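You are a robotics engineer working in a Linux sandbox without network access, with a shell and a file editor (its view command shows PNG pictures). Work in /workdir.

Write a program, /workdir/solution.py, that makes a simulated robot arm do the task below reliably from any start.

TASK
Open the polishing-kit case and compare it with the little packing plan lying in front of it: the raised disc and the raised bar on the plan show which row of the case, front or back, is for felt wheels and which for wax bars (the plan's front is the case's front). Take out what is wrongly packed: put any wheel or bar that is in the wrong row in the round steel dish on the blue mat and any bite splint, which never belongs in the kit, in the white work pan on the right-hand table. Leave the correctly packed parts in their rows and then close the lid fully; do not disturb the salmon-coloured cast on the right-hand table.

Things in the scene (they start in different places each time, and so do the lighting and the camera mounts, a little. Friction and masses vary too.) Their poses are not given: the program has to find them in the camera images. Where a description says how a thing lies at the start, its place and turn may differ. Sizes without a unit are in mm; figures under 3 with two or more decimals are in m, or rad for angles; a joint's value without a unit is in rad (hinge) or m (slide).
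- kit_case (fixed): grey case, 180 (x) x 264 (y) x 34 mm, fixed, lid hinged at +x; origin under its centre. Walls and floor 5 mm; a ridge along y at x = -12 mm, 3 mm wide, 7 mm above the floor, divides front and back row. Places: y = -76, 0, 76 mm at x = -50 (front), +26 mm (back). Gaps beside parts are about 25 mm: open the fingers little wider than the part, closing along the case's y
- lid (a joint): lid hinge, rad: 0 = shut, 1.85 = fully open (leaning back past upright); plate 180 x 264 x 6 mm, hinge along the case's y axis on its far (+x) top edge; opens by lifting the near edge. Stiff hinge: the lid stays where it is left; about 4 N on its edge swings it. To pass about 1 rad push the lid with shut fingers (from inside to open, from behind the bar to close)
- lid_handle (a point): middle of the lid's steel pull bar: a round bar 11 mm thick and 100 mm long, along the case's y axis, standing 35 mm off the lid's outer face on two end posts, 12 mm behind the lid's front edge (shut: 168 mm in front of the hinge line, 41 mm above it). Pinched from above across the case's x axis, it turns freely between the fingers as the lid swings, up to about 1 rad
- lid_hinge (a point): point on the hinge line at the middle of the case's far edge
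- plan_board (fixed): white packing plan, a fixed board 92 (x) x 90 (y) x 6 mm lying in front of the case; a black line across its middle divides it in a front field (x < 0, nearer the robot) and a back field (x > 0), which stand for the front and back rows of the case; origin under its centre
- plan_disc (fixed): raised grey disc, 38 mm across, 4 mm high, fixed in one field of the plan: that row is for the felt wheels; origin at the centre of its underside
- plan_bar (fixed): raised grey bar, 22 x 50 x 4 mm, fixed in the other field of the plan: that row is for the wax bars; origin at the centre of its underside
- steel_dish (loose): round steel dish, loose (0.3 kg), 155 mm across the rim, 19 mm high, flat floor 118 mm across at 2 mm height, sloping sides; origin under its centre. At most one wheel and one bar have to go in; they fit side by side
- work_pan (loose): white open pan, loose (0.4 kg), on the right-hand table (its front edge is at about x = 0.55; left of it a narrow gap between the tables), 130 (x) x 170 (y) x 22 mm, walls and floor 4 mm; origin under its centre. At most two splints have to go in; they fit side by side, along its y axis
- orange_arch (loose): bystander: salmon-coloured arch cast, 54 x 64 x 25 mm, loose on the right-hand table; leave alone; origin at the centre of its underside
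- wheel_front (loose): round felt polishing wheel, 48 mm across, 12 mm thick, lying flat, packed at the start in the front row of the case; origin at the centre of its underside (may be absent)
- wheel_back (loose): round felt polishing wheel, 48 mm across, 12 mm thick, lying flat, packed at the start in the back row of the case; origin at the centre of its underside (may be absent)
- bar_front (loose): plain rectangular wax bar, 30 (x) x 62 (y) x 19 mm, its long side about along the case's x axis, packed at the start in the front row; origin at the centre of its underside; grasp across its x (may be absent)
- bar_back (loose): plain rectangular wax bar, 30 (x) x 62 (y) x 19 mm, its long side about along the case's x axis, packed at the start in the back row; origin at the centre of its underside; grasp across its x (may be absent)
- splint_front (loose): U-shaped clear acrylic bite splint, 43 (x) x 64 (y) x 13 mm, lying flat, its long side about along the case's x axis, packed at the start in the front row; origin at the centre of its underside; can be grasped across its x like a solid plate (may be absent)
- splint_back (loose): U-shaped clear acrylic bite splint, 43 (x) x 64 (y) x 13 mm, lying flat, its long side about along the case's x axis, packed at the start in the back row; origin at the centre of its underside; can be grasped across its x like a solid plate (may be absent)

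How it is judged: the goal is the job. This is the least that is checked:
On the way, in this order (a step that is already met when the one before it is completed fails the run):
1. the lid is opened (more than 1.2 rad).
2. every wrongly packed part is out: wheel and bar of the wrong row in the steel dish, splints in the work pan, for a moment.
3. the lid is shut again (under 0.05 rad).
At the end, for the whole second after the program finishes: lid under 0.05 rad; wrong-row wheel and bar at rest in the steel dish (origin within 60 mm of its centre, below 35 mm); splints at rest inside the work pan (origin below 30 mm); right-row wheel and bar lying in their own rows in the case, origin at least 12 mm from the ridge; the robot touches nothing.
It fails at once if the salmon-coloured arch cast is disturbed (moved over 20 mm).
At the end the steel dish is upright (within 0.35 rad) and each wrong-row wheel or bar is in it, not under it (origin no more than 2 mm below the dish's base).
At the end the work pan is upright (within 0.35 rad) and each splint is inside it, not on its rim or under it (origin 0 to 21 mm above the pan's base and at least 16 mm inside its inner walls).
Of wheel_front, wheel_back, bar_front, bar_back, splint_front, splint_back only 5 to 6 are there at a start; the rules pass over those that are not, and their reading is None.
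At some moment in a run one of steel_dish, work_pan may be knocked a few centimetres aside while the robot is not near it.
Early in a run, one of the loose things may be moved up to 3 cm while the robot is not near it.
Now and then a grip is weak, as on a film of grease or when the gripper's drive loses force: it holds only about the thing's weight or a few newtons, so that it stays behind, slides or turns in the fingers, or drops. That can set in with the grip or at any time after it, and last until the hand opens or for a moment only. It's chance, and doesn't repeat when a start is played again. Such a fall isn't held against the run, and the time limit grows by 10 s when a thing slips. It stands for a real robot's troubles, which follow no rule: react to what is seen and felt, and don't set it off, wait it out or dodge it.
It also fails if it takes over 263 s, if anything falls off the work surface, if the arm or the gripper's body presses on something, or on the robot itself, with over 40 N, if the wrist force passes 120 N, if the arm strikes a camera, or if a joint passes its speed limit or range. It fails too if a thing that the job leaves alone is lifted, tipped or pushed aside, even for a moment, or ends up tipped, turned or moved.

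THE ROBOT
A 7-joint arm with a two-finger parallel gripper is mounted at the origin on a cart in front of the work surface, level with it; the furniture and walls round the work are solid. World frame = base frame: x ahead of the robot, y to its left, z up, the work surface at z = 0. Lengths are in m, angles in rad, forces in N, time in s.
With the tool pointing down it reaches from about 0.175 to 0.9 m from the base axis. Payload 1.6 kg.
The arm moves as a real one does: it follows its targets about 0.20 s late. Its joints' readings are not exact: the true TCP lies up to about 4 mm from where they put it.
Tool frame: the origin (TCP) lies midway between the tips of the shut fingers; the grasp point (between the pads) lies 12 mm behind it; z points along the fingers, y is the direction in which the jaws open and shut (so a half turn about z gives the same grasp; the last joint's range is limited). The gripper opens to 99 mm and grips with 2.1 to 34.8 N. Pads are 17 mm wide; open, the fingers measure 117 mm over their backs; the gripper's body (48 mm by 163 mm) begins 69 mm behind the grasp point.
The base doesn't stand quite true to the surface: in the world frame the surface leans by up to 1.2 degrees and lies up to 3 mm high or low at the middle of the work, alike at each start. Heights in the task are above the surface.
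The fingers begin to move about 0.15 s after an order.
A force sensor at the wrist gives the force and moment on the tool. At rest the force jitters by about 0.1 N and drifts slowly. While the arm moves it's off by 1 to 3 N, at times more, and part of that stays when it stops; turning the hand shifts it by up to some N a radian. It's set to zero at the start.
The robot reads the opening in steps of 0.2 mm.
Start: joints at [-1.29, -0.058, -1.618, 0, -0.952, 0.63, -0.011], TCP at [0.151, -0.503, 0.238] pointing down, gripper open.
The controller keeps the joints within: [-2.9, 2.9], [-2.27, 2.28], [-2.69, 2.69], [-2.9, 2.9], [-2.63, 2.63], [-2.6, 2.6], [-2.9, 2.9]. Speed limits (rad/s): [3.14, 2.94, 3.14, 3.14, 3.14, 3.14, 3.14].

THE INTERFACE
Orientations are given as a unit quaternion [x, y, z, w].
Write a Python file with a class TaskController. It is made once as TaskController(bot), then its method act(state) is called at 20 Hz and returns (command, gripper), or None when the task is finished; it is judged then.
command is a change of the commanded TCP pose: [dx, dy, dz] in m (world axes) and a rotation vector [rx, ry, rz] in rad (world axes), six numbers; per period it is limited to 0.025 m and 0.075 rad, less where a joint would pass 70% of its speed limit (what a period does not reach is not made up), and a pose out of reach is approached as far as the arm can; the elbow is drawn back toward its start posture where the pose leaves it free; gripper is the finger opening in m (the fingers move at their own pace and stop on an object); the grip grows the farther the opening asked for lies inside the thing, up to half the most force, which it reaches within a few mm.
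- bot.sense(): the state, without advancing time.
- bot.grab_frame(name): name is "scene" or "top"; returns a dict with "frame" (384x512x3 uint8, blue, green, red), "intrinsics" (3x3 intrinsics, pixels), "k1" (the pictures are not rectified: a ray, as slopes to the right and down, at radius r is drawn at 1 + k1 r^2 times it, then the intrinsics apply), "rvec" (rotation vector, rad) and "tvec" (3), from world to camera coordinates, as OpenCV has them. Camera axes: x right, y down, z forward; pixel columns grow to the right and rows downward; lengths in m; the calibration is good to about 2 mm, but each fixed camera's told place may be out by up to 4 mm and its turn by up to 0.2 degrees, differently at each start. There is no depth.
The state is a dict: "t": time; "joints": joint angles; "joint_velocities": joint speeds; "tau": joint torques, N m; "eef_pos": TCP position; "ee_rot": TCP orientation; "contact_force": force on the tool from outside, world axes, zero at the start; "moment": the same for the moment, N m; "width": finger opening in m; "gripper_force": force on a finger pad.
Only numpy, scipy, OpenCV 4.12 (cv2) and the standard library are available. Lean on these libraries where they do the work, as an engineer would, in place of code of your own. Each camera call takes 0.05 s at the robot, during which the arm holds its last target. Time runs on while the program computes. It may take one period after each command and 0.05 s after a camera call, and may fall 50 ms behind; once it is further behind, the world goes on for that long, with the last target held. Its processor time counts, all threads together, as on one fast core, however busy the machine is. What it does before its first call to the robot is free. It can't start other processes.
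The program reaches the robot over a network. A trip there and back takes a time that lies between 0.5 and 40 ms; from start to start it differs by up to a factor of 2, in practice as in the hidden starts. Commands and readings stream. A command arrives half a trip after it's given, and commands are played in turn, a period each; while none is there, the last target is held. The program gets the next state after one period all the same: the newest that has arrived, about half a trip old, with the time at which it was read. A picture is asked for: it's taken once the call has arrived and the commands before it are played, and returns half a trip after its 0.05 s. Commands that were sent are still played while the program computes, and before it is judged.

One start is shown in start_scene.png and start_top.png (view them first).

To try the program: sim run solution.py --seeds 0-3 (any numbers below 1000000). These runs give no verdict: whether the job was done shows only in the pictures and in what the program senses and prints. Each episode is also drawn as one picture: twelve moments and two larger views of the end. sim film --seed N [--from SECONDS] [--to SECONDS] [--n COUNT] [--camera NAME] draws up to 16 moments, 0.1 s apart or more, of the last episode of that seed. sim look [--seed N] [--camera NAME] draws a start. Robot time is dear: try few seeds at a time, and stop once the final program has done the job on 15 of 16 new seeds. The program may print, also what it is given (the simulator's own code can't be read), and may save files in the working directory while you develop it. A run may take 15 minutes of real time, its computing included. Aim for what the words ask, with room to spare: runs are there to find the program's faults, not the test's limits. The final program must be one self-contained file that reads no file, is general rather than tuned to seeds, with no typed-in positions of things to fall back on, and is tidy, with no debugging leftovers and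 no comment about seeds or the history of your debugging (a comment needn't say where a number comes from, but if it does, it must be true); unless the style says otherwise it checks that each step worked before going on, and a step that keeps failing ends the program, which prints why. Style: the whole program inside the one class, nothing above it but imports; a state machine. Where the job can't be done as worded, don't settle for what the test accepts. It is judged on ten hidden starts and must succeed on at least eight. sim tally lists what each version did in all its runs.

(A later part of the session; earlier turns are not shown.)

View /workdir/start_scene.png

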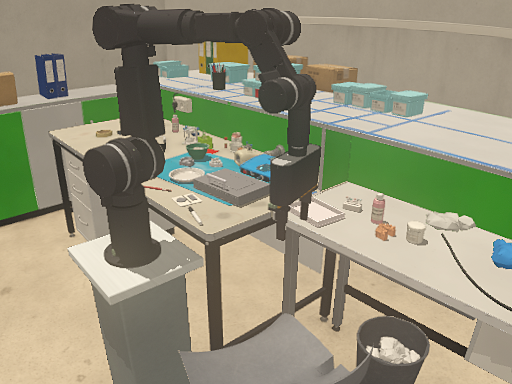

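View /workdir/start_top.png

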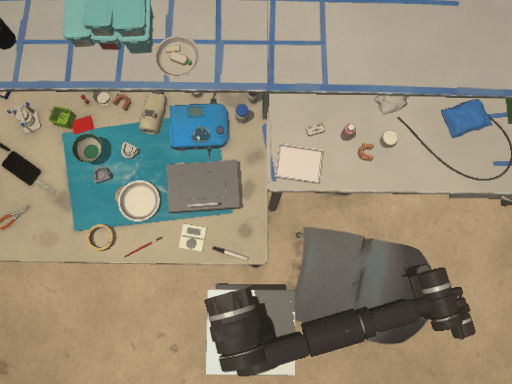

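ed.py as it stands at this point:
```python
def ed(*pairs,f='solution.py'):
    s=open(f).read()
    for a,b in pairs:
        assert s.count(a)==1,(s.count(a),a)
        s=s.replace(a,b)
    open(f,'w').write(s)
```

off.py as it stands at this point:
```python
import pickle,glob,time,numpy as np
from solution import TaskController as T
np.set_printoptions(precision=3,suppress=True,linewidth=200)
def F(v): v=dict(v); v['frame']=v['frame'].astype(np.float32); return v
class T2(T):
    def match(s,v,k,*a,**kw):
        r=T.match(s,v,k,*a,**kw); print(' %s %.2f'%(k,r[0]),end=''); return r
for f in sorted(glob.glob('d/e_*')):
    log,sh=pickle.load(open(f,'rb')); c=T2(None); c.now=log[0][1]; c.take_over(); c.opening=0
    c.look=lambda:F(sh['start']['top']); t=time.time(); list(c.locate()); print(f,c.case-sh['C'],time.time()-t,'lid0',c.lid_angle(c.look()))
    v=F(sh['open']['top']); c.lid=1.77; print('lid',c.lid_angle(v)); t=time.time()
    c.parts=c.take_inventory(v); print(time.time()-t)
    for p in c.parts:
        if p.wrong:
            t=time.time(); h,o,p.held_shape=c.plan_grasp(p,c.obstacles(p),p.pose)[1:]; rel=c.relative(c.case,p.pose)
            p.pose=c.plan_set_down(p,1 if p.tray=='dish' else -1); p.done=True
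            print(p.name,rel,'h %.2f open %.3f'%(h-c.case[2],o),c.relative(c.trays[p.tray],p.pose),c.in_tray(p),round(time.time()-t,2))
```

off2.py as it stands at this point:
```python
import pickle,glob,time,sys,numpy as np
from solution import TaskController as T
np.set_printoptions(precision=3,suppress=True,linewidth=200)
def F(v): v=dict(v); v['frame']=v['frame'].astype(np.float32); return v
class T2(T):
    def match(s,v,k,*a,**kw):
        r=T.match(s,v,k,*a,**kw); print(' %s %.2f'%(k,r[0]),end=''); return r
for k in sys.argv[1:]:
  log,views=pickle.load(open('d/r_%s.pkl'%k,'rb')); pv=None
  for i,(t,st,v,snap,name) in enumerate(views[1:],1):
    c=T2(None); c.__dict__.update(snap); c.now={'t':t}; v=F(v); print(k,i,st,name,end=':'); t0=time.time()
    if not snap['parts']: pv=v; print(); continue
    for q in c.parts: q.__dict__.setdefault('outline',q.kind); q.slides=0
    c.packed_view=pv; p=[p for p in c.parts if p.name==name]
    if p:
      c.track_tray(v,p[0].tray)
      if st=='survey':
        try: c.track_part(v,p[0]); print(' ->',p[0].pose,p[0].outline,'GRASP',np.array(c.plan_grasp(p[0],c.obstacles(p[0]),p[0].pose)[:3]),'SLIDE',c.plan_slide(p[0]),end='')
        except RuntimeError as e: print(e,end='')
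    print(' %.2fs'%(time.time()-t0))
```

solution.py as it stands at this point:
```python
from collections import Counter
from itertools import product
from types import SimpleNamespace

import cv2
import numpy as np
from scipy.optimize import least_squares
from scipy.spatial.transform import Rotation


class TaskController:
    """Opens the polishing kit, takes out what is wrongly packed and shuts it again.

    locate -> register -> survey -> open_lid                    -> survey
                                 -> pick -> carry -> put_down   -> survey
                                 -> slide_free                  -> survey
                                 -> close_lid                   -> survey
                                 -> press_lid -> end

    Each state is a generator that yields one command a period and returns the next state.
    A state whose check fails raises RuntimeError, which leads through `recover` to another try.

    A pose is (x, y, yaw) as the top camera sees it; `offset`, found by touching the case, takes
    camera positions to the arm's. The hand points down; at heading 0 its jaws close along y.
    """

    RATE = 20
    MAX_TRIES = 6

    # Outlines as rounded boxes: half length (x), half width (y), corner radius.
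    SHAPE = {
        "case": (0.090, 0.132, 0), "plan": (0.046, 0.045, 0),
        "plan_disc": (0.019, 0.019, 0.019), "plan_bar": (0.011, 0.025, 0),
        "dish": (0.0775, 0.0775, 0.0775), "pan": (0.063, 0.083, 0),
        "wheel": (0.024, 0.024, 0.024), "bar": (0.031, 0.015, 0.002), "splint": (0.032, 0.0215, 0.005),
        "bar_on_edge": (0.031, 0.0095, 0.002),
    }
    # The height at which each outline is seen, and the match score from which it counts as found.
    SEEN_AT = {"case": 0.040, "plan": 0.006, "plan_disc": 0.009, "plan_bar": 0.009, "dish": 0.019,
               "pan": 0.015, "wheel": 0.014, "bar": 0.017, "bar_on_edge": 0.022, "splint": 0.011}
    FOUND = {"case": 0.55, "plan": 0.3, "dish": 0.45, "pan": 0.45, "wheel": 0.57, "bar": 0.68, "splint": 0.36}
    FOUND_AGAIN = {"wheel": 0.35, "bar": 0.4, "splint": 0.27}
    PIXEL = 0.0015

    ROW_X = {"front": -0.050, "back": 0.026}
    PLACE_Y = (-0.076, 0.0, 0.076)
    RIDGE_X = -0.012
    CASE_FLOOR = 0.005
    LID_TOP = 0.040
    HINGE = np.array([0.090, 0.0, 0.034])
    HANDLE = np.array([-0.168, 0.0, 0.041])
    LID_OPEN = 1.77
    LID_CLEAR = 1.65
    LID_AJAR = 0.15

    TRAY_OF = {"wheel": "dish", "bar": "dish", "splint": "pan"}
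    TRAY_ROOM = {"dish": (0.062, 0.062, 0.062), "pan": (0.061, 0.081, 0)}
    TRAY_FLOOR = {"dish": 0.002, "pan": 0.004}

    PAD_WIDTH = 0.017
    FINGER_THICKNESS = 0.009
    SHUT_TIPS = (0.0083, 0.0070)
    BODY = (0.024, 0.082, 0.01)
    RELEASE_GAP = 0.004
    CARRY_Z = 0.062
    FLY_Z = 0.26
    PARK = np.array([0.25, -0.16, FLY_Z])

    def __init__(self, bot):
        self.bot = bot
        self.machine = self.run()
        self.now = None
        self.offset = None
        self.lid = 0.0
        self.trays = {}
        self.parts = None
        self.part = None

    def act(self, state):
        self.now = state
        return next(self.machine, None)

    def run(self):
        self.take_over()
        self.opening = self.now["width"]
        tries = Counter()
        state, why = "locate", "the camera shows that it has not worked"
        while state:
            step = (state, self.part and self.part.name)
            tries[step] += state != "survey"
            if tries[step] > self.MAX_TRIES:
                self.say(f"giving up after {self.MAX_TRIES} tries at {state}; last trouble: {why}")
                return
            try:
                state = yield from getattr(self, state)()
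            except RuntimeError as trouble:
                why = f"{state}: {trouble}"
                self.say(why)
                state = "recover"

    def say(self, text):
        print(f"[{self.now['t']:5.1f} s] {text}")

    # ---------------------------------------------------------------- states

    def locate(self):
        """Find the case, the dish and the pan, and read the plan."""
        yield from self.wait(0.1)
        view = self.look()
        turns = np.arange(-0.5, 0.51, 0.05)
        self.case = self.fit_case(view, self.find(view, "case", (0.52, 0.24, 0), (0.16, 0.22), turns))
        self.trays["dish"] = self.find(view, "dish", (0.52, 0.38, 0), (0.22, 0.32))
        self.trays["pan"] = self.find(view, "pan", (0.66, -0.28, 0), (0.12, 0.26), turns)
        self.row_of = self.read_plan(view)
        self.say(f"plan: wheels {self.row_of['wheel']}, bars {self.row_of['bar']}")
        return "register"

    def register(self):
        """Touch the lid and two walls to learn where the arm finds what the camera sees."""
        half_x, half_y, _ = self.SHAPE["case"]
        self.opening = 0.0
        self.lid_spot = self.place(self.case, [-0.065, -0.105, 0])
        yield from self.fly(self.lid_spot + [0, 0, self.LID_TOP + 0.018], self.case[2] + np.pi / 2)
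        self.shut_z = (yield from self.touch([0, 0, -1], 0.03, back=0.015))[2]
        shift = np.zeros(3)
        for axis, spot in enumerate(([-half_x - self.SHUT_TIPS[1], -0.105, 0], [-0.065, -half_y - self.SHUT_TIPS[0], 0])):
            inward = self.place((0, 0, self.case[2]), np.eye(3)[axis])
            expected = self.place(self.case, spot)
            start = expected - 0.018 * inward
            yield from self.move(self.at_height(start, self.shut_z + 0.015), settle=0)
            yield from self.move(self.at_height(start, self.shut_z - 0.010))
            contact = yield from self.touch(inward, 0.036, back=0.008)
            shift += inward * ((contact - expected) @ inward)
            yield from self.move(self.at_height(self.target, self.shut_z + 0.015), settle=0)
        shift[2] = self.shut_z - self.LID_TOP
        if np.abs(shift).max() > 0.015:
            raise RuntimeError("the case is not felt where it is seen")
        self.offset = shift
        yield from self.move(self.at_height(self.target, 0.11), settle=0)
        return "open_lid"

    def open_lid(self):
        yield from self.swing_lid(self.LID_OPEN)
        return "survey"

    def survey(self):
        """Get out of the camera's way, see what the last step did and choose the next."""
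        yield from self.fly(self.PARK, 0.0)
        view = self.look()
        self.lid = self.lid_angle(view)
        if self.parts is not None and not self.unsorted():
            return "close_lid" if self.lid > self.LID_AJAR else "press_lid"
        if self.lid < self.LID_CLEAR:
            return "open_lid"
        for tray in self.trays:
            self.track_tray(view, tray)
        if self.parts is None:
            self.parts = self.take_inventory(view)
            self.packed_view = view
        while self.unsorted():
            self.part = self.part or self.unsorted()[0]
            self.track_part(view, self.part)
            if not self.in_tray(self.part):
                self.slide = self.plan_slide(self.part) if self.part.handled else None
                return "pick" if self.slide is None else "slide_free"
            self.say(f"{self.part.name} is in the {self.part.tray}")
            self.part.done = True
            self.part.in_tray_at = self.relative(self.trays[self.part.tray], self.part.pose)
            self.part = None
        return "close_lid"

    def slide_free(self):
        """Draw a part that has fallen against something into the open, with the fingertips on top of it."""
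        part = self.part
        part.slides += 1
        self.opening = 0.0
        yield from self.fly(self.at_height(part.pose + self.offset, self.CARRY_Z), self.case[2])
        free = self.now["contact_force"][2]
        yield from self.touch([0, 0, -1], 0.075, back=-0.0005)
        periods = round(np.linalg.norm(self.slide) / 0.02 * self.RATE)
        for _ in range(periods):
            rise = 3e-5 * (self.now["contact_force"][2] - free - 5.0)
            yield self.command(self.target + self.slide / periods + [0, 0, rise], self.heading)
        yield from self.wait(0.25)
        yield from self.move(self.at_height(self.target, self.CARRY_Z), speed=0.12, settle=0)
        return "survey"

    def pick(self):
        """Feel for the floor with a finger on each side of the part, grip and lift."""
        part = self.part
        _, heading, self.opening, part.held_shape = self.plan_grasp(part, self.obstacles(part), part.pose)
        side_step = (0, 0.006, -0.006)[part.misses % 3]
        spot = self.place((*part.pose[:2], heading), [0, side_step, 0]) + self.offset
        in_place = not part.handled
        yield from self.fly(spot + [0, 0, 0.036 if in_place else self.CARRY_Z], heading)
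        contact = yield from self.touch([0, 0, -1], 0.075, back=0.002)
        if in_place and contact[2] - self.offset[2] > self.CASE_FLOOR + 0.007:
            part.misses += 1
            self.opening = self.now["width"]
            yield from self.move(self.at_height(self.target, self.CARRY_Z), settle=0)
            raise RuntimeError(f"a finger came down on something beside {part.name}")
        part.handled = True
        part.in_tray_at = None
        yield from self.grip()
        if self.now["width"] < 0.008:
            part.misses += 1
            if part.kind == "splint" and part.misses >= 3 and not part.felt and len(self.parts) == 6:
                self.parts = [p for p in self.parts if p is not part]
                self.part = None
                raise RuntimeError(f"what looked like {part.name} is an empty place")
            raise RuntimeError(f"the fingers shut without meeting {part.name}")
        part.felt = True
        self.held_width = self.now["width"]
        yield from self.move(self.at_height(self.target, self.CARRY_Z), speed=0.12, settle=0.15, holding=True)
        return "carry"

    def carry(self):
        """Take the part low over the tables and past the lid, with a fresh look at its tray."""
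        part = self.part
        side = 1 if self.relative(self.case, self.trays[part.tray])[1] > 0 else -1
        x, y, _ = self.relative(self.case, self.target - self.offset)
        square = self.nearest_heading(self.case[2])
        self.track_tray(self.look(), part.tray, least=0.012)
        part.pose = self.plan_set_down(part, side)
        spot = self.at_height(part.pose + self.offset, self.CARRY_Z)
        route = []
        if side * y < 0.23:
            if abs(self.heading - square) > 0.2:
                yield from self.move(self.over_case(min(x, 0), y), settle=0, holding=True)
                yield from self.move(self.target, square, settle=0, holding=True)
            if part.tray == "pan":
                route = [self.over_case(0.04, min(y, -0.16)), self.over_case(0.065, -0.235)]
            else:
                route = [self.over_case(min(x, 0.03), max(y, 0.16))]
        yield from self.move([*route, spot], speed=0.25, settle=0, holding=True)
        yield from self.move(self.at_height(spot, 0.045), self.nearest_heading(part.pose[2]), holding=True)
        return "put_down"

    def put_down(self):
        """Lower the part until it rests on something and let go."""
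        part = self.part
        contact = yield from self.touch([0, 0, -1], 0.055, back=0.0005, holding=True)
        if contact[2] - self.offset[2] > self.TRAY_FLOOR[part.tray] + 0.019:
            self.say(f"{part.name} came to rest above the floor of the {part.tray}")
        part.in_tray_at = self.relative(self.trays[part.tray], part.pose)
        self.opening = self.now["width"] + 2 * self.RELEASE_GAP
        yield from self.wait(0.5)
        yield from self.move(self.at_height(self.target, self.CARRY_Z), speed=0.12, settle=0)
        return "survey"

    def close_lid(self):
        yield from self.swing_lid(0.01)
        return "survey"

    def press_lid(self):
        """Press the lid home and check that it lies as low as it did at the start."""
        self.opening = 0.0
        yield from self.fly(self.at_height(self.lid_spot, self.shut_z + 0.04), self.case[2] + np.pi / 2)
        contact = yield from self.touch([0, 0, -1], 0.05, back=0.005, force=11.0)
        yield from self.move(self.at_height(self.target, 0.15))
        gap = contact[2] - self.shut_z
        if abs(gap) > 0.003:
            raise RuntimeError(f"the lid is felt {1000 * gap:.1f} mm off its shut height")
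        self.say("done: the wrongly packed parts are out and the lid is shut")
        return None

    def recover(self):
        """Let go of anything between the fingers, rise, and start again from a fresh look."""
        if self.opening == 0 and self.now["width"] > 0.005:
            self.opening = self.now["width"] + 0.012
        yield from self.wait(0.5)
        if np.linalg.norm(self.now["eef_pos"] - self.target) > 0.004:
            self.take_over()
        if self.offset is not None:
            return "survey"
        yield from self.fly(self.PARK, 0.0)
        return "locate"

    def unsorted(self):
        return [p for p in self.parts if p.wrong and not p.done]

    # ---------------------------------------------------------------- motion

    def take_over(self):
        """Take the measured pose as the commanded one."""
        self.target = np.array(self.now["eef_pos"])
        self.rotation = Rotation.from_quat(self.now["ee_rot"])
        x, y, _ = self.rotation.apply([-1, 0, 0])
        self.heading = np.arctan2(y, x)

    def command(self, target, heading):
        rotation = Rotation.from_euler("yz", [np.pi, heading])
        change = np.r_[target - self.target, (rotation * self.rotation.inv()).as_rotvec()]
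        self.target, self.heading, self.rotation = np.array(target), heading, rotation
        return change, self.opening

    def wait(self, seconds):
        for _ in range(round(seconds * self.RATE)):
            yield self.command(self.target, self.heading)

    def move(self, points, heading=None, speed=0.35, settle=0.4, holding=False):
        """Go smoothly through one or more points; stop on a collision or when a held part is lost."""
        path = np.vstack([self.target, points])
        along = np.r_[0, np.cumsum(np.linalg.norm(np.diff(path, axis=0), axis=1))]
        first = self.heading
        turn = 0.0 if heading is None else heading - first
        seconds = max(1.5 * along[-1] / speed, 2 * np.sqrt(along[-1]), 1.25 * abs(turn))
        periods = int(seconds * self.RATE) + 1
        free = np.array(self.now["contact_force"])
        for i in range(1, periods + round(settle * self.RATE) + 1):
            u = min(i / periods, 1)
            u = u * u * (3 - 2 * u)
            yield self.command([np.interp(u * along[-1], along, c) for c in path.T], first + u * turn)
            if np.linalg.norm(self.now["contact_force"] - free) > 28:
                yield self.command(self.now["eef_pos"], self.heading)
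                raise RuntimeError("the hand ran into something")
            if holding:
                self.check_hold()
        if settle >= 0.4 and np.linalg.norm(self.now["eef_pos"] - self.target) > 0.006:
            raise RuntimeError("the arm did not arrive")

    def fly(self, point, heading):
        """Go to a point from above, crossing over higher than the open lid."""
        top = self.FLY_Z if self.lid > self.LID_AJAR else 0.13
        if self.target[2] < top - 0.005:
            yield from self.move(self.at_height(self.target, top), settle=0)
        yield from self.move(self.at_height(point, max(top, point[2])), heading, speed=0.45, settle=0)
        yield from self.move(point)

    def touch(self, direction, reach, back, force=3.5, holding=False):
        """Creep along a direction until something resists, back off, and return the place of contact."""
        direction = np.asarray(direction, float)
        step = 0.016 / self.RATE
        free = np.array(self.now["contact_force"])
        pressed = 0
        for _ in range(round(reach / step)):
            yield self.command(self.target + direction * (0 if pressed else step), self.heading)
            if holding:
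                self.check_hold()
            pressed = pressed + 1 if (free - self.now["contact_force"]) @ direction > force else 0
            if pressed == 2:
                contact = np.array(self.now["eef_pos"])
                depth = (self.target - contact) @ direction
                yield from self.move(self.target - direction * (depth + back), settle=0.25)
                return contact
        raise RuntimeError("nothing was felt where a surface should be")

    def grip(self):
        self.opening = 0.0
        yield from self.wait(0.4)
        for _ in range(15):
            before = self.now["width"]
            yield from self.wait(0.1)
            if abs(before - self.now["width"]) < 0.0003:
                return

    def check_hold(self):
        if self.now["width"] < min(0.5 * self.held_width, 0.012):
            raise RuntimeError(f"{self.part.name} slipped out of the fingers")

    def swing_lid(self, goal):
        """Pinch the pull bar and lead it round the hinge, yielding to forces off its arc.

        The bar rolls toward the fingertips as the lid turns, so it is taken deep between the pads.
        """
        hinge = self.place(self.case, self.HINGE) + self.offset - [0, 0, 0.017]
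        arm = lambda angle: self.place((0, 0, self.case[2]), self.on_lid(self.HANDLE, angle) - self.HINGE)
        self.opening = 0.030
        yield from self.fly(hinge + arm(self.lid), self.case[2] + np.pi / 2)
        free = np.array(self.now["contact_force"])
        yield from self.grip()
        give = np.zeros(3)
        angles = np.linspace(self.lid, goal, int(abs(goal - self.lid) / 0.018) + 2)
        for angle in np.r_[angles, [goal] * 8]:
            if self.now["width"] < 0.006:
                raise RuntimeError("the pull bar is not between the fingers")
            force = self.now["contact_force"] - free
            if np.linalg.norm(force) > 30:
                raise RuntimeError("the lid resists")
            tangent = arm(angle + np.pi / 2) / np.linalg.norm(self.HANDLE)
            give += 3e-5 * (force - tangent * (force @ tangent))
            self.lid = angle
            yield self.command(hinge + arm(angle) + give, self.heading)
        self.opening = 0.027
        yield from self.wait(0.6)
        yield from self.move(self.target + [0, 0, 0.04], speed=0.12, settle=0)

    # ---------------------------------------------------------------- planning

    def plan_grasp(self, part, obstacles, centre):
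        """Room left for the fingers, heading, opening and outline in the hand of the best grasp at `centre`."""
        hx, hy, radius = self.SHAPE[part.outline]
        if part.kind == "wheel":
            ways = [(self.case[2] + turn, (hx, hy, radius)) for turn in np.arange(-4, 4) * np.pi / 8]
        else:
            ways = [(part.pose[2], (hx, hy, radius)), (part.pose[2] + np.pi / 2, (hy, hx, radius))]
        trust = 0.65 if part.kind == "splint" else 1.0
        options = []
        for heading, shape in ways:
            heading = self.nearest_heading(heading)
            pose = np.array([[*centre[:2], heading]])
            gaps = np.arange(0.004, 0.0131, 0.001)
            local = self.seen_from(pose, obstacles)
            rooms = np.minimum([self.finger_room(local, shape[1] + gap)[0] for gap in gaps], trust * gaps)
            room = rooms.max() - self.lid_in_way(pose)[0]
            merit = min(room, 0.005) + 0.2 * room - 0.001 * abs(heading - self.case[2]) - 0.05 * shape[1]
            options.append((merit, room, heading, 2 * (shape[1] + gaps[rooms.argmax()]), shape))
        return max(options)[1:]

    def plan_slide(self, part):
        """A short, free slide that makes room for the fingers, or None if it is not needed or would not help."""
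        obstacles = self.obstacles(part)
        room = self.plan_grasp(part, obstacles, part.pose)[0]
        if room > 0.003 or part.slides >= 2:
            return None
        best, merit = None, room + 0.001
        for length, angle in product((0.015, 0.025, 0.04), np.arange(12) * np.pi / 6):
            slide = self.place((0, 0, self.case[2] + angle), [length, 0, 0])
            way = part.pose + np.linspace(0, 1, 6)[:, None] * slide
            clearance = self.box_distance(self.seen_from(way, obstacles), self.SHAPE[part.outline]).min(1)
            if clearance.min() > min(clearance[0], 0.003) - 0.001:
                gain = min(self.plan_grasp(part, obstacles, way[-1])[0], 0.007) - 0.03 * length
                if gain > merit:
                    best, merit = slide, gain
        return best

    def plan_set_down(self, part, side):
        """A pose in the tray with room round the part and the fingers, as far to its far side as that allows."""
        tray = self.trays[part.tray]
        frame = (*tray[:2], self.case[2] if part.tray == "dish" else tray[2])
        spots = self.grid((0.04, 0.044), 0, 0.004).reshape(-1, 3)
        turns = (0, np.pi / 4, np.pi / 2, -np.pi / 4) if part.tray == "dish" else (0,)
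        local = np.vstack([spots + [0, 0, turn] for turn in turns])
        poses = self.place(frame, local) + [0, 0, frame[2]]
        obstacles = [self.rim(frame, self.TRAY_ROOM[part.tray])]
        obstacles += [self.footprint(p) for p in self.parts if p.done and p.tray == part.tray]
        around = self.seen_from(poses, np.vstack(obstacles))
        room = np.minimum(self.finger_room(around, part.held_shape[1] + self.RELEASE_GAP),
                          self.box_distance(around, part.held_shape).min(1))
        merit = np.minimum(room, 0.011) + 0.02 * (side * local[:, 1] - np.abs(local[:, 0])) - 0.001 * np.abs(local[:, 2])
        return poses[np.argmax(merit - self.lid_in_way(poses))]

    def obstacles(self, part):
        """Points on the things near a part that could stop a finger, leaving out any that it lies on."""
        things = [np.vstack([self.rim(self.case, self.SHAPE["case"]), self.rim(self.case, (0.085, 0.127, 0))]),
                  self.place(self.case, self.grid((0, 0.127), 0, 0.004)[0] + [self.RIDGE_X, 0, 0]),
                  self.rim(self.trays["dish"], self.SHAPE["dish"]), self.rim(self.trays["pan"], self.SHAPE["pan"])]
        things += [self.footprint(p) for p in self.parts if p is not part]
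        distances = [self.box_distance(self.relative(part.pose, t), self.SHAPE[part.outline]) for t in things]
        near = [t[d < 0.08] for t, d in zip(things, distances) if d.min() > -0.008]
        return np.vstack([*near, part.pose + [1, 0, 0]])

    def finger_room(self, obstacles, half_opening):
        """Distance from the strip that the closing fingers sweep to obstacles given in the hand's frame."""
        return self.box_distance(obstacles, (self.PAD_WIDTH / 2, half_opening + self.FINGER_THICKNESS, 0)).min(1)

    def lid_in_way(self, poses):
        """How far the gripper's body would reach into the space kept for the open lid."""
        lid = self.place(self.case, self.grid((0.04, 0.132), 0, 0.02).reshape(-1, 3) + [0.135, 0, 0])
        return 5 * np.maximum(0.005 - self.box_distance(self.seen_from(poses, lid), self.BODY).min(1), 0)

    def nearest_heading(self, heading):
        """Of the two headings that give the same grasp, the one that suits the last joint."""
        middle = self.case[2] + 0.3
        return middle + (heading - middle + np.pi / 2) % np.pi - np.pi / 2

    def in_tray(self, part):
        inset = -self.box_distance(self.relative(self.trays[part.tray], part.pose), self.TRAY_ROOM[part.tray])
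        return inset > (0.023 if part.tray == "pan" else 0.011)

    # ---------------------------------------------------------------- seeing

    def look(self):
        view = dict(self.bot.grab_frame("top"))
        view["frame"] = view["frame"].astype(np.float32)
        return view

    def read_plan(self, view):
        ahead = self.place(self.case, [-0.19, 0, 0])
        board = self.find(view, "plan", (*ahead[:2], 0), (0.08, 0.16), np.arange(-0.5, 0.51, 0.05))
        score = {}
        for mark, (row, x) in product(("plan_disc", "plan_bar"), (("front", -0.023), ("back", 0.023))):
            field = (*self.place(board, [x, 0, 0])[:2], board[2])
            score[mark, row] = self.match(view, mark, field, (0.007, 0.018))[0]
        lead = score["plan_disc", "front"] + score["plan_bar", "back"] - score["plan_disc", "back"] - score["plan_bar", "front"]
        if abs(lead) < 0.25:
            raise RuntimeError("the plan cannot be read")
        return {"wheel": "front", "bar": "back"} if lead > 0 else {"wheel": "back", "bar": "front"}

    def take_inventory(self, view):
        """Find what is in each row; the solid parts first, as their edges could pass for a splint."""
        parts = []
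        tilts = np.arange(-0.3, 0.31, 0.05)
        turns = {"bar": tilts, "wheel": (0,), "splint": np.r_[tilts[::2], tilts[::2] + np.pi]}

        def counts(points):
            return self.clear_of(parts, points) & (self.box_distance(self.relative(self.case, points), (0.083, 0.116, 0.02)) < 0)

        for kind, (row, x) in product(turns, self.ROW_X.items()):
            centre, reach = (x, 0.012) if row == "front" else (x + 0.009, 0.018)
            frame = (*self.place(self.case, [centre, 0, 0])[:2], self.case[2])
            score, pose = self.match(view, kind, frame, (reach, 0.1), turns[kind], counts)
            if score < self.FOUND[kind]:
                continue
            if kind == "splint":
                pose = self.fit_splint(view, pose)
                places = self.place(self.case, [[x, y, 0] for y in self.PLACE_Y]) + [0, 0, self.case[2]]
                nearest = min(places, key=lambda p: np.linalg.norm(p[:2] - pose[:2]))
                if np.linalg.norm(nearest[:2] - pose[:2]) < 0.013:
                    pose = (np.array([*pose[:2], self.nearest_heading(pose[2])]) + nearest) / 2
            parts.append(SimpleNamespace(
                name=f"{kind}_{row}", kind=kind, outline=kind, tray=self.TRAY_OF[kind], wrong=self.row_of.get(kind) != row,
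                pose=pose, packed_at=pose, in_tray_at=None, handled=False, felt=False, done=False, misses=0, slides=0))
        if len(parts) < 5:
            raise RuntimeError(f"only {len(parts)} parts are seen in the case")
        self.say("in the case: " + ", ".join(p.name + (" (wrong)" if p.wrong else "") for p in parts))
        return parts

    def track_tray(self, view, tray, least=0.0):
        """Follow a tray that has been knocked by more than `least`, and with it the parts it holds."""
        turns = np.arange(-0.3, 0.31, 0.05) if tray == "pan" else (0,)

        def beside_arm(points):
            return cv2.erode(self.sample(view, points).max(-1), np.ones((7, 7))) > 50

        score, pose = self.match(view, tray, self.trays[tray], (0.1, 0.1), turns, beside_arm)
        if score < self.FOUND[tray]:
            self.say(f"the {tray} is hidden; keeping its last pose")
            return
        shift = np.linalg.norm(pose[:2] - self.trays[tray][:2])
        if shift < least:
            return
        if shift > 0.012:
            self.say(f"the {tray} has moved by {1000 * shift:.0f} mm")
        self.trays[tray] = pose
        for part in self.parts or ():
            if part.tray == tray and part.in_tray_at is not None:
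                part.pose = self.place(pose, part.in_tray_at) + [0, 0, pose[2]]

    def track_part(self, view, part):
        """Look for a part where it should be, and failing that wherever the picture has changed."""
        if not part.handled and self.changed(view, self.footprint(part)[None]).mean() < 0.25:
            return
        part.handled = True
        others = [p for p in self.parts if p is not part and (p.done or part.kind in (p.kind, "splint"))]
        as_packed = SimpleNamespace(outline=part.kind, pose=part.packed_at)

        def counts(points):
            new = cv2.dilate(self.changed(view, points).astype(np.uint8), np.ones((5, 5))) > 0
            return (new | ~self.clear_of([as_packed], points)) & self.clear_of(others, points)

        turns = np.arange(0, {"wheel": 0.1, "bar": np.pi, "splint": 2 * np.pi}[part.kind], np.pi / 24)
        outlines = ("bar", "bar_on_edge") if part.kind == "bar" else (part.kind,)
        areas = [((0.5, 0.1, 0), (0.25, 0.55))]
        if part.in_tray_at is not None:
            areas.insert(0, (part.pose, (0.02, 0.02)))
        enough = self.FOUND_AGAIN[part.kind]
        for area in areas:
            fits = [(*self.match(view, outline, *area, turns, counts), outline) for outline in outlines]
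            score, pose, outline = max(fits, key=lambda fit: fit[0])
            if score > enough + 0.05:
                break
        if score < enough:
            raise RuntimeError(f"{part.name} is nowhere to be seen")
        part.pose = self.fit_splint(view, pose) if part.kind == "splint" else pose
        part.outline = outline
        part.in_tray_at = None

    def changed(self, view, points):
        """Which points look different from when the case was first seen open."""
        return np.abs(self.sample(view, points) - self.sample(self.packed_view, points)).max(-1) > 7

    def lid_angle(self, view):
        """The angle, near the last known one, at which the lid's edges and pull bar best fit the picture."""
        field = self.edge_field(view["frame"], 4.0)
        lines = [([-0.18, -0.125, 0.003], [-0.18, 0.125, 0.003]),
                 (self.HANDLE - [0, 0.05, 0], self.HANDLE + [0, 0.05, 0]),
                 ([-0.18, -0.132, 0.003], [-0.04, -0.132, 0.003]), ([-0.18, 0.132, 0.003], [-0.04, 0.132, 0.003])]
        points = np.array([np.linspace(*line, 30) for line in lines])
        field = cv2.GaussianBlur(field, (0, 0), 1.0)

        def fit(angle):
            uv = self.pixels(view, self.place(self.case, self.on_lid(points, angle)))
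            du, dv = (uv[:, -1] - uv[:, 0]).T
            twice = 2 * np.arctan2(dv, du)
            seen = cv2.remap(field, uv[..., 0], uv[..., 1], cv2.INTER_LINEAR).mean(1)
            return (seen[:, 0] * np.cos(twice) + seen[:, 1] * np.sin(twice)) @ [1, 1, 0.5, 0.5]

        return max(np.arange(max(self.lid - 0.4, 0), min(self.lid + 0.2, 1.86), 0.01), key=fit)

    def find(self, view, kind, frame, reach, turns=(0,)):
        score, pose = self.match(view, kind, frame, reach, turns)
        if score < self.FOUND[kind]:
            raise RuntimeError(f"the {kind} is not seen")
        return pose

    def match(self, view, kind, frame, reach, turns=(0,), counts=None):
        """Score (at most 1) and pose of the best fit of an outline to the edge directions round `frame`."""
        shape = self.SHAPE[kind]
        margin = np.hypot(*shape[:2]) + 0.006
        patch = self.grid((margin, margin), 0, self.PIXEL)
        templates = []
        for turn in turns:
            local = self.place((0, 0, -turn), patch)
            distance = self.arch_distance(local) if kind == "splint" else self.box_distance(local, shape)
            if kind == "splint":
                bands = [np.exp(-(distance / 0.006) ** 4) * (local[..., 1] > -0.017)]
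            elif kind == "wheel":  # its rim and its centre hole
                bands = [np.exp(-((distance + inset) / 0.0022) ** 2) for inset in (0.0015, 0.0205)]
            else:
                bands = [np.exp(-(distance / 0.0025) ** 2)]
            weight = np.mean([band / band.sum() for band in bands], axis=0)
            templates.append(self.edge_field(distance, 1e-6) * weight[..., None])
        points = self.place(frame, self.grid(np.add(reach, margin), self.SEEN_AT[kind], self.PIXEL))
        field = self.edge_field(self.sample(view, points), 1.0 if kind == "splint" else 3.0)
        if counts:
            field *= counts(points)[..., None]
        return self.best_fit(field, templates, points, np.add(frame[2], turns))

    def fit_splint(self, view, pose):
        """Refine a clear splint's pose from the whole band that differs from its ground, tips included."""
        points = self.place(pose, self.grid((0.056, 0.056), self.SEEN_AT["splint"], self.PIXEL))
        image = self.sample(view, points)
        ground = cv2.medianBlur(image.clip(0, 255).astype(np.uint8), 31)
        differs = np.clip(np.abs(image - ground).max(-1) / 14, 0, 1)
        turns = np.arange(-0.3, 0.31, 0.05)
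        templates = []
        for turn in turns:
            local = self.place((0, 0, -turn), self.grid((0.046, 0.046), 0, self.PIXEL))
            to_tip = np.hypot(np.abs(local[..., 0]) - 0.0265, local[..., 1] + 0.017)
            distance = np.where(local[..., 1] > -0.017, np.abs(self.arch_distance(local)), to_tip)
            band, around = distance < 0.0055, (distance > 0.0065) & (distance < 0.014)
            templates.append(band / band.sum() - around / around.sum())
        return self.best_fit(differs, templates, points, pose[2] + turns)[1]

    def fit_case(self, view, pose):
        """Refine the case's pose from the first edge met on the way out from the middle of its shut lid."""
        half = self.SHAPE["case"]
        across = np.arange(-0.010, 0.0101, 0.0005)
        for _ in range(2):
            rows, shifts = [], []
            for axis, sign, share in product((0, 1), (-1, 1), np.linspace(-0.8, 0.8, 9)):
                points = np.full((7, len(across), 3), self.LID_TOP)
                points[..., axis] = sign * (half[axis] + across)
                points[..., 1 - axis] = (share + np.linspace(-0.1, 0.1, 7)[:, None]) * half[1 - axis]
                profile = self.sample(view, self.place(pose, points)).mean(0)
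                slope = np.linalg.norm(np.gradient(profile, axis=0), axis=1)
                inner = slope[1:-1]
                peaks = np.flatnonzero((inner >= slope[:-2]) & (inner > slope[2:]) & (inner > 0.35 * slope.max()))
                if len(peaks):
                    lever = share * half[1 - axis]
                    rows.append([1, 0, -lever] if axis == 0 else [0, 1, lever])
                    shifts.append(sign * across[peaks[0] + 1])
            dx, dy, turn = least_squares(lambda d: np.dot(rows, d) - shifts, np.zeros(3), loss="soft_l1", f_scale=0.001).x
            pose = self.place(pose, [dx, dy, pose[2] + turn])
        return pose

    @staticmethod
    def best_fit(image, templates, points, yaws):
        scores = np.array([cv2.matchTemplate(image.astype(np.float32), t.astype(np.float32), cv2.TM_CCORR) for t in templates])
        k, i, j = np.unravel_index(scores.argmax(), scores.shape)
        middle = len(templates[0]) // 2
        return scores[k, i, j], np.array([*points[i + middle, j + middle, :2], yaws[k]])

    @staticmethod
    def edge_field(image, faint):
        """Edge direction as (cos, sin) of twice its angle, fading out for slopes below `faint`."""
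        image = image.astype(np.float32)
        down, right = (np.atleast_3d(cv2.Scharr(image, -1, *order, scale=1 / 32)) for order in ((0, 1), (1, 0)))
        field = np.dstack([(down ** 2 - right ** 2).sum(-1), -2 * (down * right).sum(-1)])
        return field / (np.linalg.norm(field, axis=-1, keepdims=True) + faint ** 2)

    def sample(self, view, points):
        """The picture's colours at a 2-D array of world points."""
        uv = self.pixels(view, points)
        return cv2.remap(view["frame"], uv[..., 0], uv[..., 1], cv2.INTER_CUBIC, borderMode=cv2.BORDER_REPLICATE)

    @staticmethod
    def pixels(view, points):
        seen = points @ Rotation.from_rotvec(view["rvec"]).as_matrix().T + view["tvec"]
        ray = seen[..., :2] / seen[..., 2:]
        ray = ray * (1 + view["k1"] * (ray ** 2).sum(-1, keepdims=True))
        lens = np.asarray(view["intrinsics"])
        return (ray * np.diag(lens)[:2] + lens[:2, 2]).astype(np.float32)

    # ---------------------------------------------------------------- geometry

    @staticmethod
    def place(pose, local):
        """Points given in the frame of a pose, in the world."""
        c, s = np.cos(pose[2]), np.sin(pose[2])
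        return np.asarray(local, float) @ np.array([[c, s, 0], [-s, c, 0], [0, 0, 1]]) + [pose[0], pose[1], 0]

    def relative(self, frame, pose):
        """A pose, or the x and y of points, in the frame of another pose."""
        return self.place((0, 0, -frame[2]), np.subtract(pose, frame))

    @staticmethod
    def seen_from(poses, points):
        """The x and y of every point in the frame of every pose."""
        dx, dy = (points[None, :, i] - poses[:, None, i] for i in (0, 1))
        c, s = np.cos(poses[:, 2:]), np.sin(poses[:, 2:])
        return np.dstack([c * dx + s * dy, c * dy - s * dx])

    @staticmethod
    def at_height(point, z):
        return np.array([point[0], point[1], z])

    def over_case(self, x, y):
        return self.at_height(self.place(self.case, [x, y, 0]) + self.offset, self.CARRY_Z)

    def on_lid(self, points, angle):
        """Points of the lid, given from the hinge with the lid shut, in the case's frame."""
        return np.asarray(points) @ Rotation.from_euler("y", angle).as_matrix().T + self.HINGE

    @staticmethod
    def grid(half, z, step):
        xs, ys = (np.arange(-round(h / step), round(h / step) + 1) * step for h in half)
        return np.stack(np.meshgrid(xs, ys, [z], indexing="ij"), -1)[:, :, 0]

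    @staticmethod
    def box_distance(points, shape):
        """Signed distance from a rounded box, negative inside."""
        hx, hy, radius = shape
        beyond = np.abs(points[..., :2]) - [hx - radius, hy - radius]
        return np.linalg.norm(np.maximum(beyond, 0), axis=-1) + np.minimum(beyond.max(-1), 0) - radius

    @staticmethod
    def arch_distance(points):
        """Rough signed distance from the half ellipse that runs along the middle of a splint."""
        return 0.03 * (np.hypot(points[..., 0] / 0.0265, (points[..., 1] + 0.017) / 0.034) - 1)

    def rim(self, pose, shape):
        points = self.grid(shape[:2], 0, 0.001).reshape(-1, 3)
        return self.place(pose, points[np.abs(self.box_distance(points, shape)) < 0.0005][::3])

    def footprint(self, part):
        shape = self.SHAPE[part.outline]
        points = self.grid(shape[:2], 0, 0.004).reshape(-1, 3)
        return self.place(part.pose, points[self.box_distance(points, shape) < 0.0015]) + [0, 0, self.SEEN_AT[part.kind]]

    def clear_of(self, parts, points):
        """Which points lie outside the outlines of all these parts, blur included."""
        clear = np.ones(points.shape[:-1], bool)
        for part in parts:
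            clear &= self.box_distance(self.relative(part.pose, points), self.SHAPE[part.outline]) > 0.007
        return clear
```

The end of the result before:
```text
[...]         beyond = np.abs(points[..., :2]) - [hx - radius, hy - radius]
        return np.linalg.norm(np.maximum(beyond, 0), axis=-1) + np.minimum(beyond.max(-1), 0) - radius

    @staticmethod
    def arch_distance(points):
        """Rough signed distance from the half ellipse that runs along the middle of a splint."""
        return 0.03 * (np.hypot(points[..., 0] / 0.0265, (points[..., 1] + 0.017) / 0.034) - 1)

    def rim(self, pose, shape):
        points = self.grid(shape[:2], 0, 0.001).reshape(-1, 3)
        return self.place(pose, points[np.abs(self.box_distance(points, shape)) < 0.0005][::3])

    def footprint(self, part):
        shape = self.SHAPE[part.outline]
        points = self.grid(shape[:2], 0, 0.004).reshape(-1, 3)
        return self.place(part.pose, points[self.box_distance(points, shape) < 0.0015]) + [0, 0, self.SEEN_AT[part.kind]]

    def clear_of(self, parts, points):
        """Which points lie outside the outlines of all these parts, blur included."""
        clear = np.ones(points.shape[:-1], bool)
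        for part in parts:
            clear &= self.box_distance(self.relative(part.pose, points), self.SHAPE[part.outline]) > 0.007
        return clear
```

```bash
cd /workdir; python3 - <<'E'
from ed import ed
s=open('solution.py').read()
cut=lambda a,b:s[s.index(a):s.index(b)]
ed((cut('        side_step = (0, 0.006','        part.handled = True\n        part.in_tray_at = None\n        yield from self.grip()'),
'''        spot = part.pose + self.offset
        floor = self.offset[2] + self.CASE_FLOOR + self.height_under(part)
        above = self.CARRY_Z if part.handled else 0.036
        yield from self.fly(self.at_height(spot, above), heading)
        for side_step in (0.006, -0.006, 0, None):
            contact = yield from self.touch([0, 0, -1], 0.075, back=0.002)
            if contact[2] < floor + 0.007 or side_step is None:
                break
            above = contact[2] + 0.012
            yield from self.move(self.at_height(self.target, above), settle=0)
            yield from self.move(self.place((*spot[:2], heading), [0, side_step, above]))
        if contact[2] >= floor + 0.007 and not part.handled:
            part.handled = True
            raise RuntimeError(f"the fingers do not get down beside {part.name}")
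        if self.height_under(part):
            yield from self.move(self.at_height(self.target, max(self.target[2], floor + 0.003)))
'''),
('part.misses >= 3 and','part.misses >= 2 and'),
('''        part.pose = self.plan_set_down(part, side)
        spot = self.at_height(part.pose + self.offset, self.CARRY_Z)
''','''        goal = self.plan_set_down(part, side)
        spot = self.at_height(goal + self.offset, self.CARRY_Z)
'''),
('self.nearest_heading(part.pose[2]), holding=True)','self.nearest_heading(goal[2]), holding=True)'),
(cut('        contact = yield from self.touch([0, 0, -1], 0.055','        part.in_tray_at = self.relative(self.trays[part.tray], part.pose)\n        self.opening'),
'        yield from self.touch([0, 0, -1], 0.055, back=0.0005, holding=True)\n'),
('    TRAY_FLOOR = {"dish": 0.002, "pan": 0.004}\n',''),
('    TRAY_OF =','    THICKNESS = {"wheel": 0.012, "bar": 0.019, "splint": 0.013}\n    TRAY_OF ='),
('''        if self.opening == 0 and self.now["width"] > 0.005:
''','''        if self.opening == 0 and self.now["width"] > 0.0015:
'''),
(cut('    def grip(self):','    def swing_lid('),
'''    def grip(self):
        """Shut the fingers on a thing; if the hold feels weak, let go and take it again."""
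        approach = self.opening
        for _ in range(3):
            self.opening = 0.0
            yield from self.wait(0.4)
            for _ in range(15):
                before = self.now["width"]
                yield from self.wait(0.1)
                if abs(before - self.now["width"]) < 0.0003:
                    break
            if self.now["width"] < 0.008 or self.now["gripper_force"] > self.FIRM_GRIP:
                return
            self.say(f"the grip is weak ({self.now['gripper_force']:.1f} N)")
            self.opening = approach
            yield from self.wait(0.5)
        raise RuntimeError("the grip stays weak")

    def check_hold(self):
        """Raise if the part has left the fingers; until then it is where the hand is."""
        if self.now["width"] < 0.008:
            raise RuntimeError(f"{self.part.name} slipped out of the fingers")
        self.part.pose = np.array([*(self.now["eef_pos"] - self.offset)[:2], self.heading])

'''),
('        self.held_width = self.now["width"]\n',''),
('    RELEASE_GAP =','    FIRM_GRIP = 10.0\n    RELEASE_GAP ='),
(cut('    def obstacles(','    def finger_room('),
'''    def obstacles(self, part):
        """Points on the things near a part that could stop a finger, leaving out any that it lies on."""
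        def distance(points):
            return self.box_distance(self.relative(part.pose, points), self.SHAPE[part.outline])

        edges = [np.vstack([self.rim(self.case, self.SHAPE["case"]), self.rim(self.case, (0.085, 0.127, 0))]),
                 self.place(self.case, self.grid((0, 0.127), 0, 0.004)[0] + [self.RIDGE_X, 0, 0]),
                 self.rim(self.trays["dish"], self.SHAPE["dish"]), self.rim(self.trays["pan"], self.SHAPE["pan"])]
        points = np.vstack([e for e in edges if distance(e).min() > -0.008]
                           + [self.footprint(p) for p in self.parts if p is not part and not self.lies_on(part, p)])
        reach = distance(points)
        return points[reach < reach.min() + 0.08]

    def lies_on(self, part, other):
        return other is not part and self.box_distance(self.relative(other.pose, part.pose), self.SHAPE[other.outline]) < 0

    def height_under(self, part):
        return max((self.THICKNESS[p.kind] for p in self.parts if self.lies_on(part, p)), default=0)

'''),
('if room > 0.003 or part.slides','if room > 0.004 or part.slides'),
(cut('            if kind == "splint":\n                pose = self.fit_splint(view, pose)\n                places','        if len(parts) < 5'),
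'''            correction = np.zeros(3)
            if kind == "splint":
                # Its shadow shows more than the splint itself and pulls the fit off its place in the row.
                pose = self.fit_splint(view, pose)
                places = self.place(self.case, [[x, y, 0] for y in self.PLACE_Y])
                miss = min(places[:, :2] - pose[:2], key=np.linalg.norm)
                if np.linalg.norm(miss) < 0.014:
                    correction[:2] = 0.7 * miss
                    pose[2] = (self.nearest_heading(pose[2]) + self.case[2]) / 2
            pose = pose + correction
            parts.append(SimpleNamespace(
                name=f"{kind}_{row}", kind=kind, outline=kind, tray=self.TRAY_OF[kind],
                wrong=self.row_of.get(kind) != row, pose=pose, packed_at=pose, correction=correction,
                in_tray_at=None, handled=False, felt=False, done=False, misses=0, slides=0))
'''),
(cut('    def track_part(','    def changed('),
'''    def track_part(self, view, part):
        """Look for a part where the picture has changed, first near where it was last known to be."""
        if not part.handled and self.changed(view, self.footprint(part)[None]).mean() < 0.25:
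            return
        part.handled = True
        others = [p for p in self.parts if p is not part and (p.done or part.kind in (p.kind, "splint"))]
        as_packed = SimpleNamespace(outline=part.kind, pose=part.packed_at)

        def counts(points):
            mask = cv2.dilate(self.changed(view, points).astype(np.uint8), np.ones((5, 5))) > 0
            mask |= ~self.clear_of([as_packed], points)
            mask &= self.clear_of(others, points)
            mask &= np.linalg.norm(points[..., :2] - self.PARK[:2], axis=-1) > 0.22
            for tray, pose in self.trays.items():
                local = self.relative(pose, points)
                inside = self.box_distance(local, self.TRAY_ROOM[tray]) < -0.004
                mask &= inside | (self.box_distance(local, self.SHAPE[tray]) > 0.01)
            return mask

        turns = np.arange(0, {"wheel": 0.1, "bar": np.pi, "splint": 2 * np.pi}[part.kind], np.pi / 24)
        outlines = ("bar", "bar_on_edge") if part.kind == "bar" else (part.kind,)
        for reach, enough in ((0.11, self.FOUND_NEARBY[part.kind]), (0.35, self.FOUND[part.kind] + 0.05)):
            fits = [(*self.match(view, o, part.pose, (reach, reach), turns, counts), o) for o in outlines]
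            score, pose, outline = max(fits, key=lambda fit: fit[0])
            if score > enough:
                part.pose = (self.fit_splint(view, pose) if part.kind == "splint" else pose) + part.correction
                part.outline = outline
                part.in_tray_at = None
                return
        raise RuntimeError(f"{part.name} is nowhere to be seen")

'''),
('FOUND_AGAIN = {"wheel": 0.35, "bar": 0.4, "splint": 0.27}','FOUND_NEARBY = {"wheel": 0.35, "bar": 0.4, "splint": 0.3}'),
)
E
cat > off2.py <<'E'
import pickle,glob,time,sys,numpy as np
from solution import TaskController as T
np.set_printoptions(precision=3,suppress=True,linewidth=200)
def F(v): v=dict(v); v['frame']=v['frame'].astype(np.float32); return v
class T2(T):
    def match(s,v,k,*a,**kw):
        r=T.match(s,v,k,*a,**kw); print(' %s %.2f'%(k,r[0]),end=''); return r
for k in sys.argv[1:]:
  log,views=pickle.load(open('d/r_%s.pkl'%k,'rb')); pv=None
  for i,(t,st,v,snap,name) in enumerate(views[1:],1):
    c=T2(None); c.__dict__.update(snap); c.now={'t':t}; v=F(v); t0=time.time()
    if not snap['parts']: pv=v; continue
    for q in c.parts: q.__dict__.setdefault('outline',q.kind); q.slides=0; q.__dict__.setdefault('correction',np.zeros(3))
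    c.packed_view=pv; p=[p for p in c.parts if p.name==name]
    if p and st=='survey':
        p=p[0]; print(k,i,name,end=':')
        held=[s['eef_pos'] for n,s,o in log if s['t']<t and n in('pick','carry','put_down','slide_free')]
        p.pose=np.array([*held[-1][:2],0])
        c.track_tray(v,p.tray)
        try: c.track_part(v,p); print(' ->',p.pose,p.outline,c.in_tray(p),'GRASP',np.array(c.plan_grasp(p,c.obstacles(p),p.pose)[:3]),'SLIDE',c.plan_slide(p),end='')
        except RuntimeError as e: print(e,end='')
        print(' %.2fs'%(time.time()-t0))
E
python3 off.py | grep splint_.*True; python3 off2.py 9447 24735 104 800 2677
```

```text
splint_front [-0.051  0.074  0.1  ] h 0.10 open 0.069 [ 0.    -0.032  0.   ] True 0.03
splint_back [ 0.026  0.076 -0.025] h -0.02 open 0.067 [0.    0.036 0.   ] True 0.04
splint_front [-0.05  -0.076  0.05 ] h 0.05 open 0.067 [-0.    -0.032  0.   ] True 0.03
splint_back [ 0.026  0.    -0.   ] h -0.00 open 0.067 [-0.     0.036  0.   ] True 0.04
splint_front [-0.051 -0.001  0.05 ] h 0.05 open 0.069 [-0.    -0.032  0.   ] True 0.03
splint_back [ 0.026  0.076 -0.05 ] h -0.05 open 0.067 [-0.     0.036  0.   ] True 0.04
splint_front [-0.049  0.078 -0.   ] h -0.00 open 0.065 [ 0.    -0.032  0.   ] True 0.03
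splint_back [ 0.027 -0.075 -0.   ] h -0.00 open 0.069 [-0.     0.036  0.   ] True 0.04
splint_front [-0.052  0.    -0.05 ] h -0.05 open 0.069 [ 0.    -0.032  0.   ] True 0.03
splint_back [ 0.025 -0.076 -0.   ] h -0.00 open 0.067 [0.    0.036 0.   ] True 0.04
splint_front [-0.05   0.073 -0.15 ] h -0.15 open 0.067 [ 0.    -0.032  0.   ] True 0.03
9447 3 bar_front: dish 0.92 bar 0.70 bar_on_edge 0.90 -> [0.451 0.1   3.011] bar_on_edge False GRASP [-0.003 -0.131  0.027] SLIDE [0.009 0.012 0.   ] 0.27s
9447 4 bar_front: dish 0.92 bar 0.71 bar_on_edge 0.87 -> [0.461 0.111 3.011] bar_on_edge False GRASP [ 0.006 -0.131  0.033] SLIDE None 0.26s
9447 6 bar_front: dish 0.92 bar 0.73 bar_on_edge 0.82 -> [ 0.479  0.498 -0.12 ] bar_on_edge True GRASP [ 0.013 -0.12   0.045] SLIDE None 0.26s
9447 8 wheel_back: dish 0.92 wheel 0.69 -> [0.474 0.454 1.451] wheel True GRASP [ 0.013 -1.298  0.074] SLIDE None 0.09s
9447 9 splint_front: pan 0.74 splint 0.54 -> [0.479 0.251 2.78 ] splint False GRASP [-0.008 -0.362  0.051] SLIDE [0.003 0.025 0.   ] 0.34s
9447 10 splint_front: pan 0.74 splint 0.68 -> [0.476 0.272 3.211] splint False GRASP [0.005 0.069 0.059] SLIDE None 0.32s
9447 11 splint_front: pan 0.74 splint 0.64 -> [0.48  0.263 2.949] splint False GRASP [ 0.001 -0.193  0.051] SLIDE [0.002 0.015 0.   ] 0.34s
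9447 12 splint_front: pan 0.74 splint 0.62 -> [0.482 0.277 3.08 ] splint False GRASP [ 0.007 -0.062  0.065] SLIDE None 0.33s
9447 14 splint_front: pan 0.74 splint 0.39 -> [0.48  0.238 2.818] splint False GRASP [-0.008 -0.324  0.051] SLIDE [0.005 0.04  0.   ] 0.34s
9447 15 splint_front: pan 0.37[164.4 s] the pan is hidden; keeping its last pose
 splint 0.07 splint 0.18splint_front is nowhere to be seen 1.56s
9447 16 splint_front: pan 0.38[174.8 s] the pan is hidden; keeping its last pose
 splint 0.00 splint 0.45 -> [ 0.013 -0.037  0.231] splint False GRASP [0.008 0.231 0.069] SLIDE None 1.51s
9447 17 splint_front: pan 0.38[187.0 s] the pan is hidden; keeping its last pose
 splint 0.00 splint 0.43 -> [ 0.01  -0.037  0.3  ] splint False GRASP [0.008 0.3   0.069] SLIDE None 1.56s
24735 3 bar_back: dish 0.92 bar 0.87 bar_on_edge 0.64 -> [0.547 0.046 0.   ] bar False GRASP [0.004 0.    0.038] SLIDE [0.013 0.007 0.   ] 0.27s
24735 5 bar_back: dish 0.92 bar 0.86 bar_on_edge 0.64 -> [ 0.507  0.477 -0.035] bar True GRASP [ 0.013 -0.035  0.056] SLIDE None 0.24s
24735 7 wheel_front: dish 0.92 wheel 0.61 -> [0.507 0.429 1.535] wheel True GRASP [0.013 1.535 0.074] SLIDE None 0.09s
24735 9 splint_front: pan 0.78 splint 0.55 -> [0.461 0.092 3.372] splint False GRASP [0.008 0.231 0.069] SLIDE None 0.31s
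24735 11 splint_front: pan 0.78 splint 0.77 -> [ 0.626 -0.329  2.911] splint True GRASP [ 0.008 -0.231  0.069] SLIDE None 0.32s
24735 13 splint_back: pan 0.78 splint 0.48 -> [0.542 0.185 3.142] splint False GRASP [-0.007  0.     0.051] SLIDE [0.021 0.034 0.   ] 0.34s
24735 14 splint_back: pan 0.78 splint 0.57 -> [0.545 0.19  3.142] splint False GRASP [-0.008  0.     0.051] SLIDE [0.001 0.025 0.   ] 0.34s
24735 15 splint_back: pan 0.78 splint 0.61 -> [0.548 0.213 3.072] splint False GRASP [ 0.006 -0.069  0.061] SLIDE None 0.32s
24735 17 splint_back: pan 0.79 splint 0.77 -> [ 0.633 -0.261  3.092] splint True GRASP [ 0.006 -0.05   0.061] SLIDE None 0.31s
104 4 bar_front: dish 0.91 bar 0.65 bar_on_edge 0.61 -> [0.495 0.379 0.131] bar False GRASP [0.011 1.702 0.084] SLIDE None 0.25s
104 6 bar_front: dish 0.93 bar 0.88 bar_on_edge 0.63 -> [0.47  0.469 1.447] bar True GRASP [ 0.013 -0.124  0.088] SLIDE None 0.24s
104 8 splint_front: pan 0.77 splint 0.73 -> [ 0.62  -0.229  3.161] splint True GRASP [0.008 0.019 0.069] SLIDE None 0.32s
104 10 splint_back: pan 0.78 splint 0.75 -> [ 0.625 -0.165  3.242] splint True GRASP [0.006 0.1   0.061] SLIDE None 0.32s
800 4 bar_front: dish 0.87 bar 0.89 bar_on_edge 0.51 -> [0.507 0.414 2.618] bar True GRASP [ 0.013 -0.524  0.056] SLIDE None 0.25s
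800 6 wheel_back: dish 0.87 wheel 0.52 -> [0.513 0.456 1.498] wheel True GRASP [0.012 1.106 0.072] SLIDE None 0.10s
800 7 wheel_back: dish 0.87 wheel 0.51 -> [0.513 0.456 1.498] wheel True GRASP [0.012 1.106 0.072] SLIDE None 0.10s
800 8 wheel_back: dish 0.87 wheel 0.52 -> [0.513 0.456 1.498] wheel True GRASP [0.012 1.106 0.072] SLIDE None 0.10s
800 10 splint_front: pan 0.80 splint 0.73 -> [ 0.635 -0.318  3.292] splint True GRASP [0.008 0.15  0.069] SLIDE None 0.33s
800 12 splint_back: pan 0.81 splint 0.68 -> [ 0.62  -0.254  4.793] splint True GRASP [0.008 1.652 0.069] SLIDE None 0.33s
2677 3 bar_front: dish 0.91 bar 0.88 bar_on_edge 0.62 -> [0.471 0.485 0.131] bar True GRASP [0.013 0.131 0.056] SLIDE None 0.25s
2677 5 wheel_back: dish 0.91 wheel 0.63 -> [0.479 0.437 1.702] wheel True GRASP [0.013 1.702 0.074] SLIDE None 0.08s
2677 7 splint_front: pan 0.81 splint 0.79 -> [ 0.581 -0.157  3.142] splint True GRASP [ 0.008 -0.     0.069] SLIDE None 0.32s
2677 9 splint_back: pan 0.81 splint 0.69 -> [ 0.581 -0.094  4.693] splint True GRASP [0.008 1.552 0.069] SLIDE None 0.30s
```

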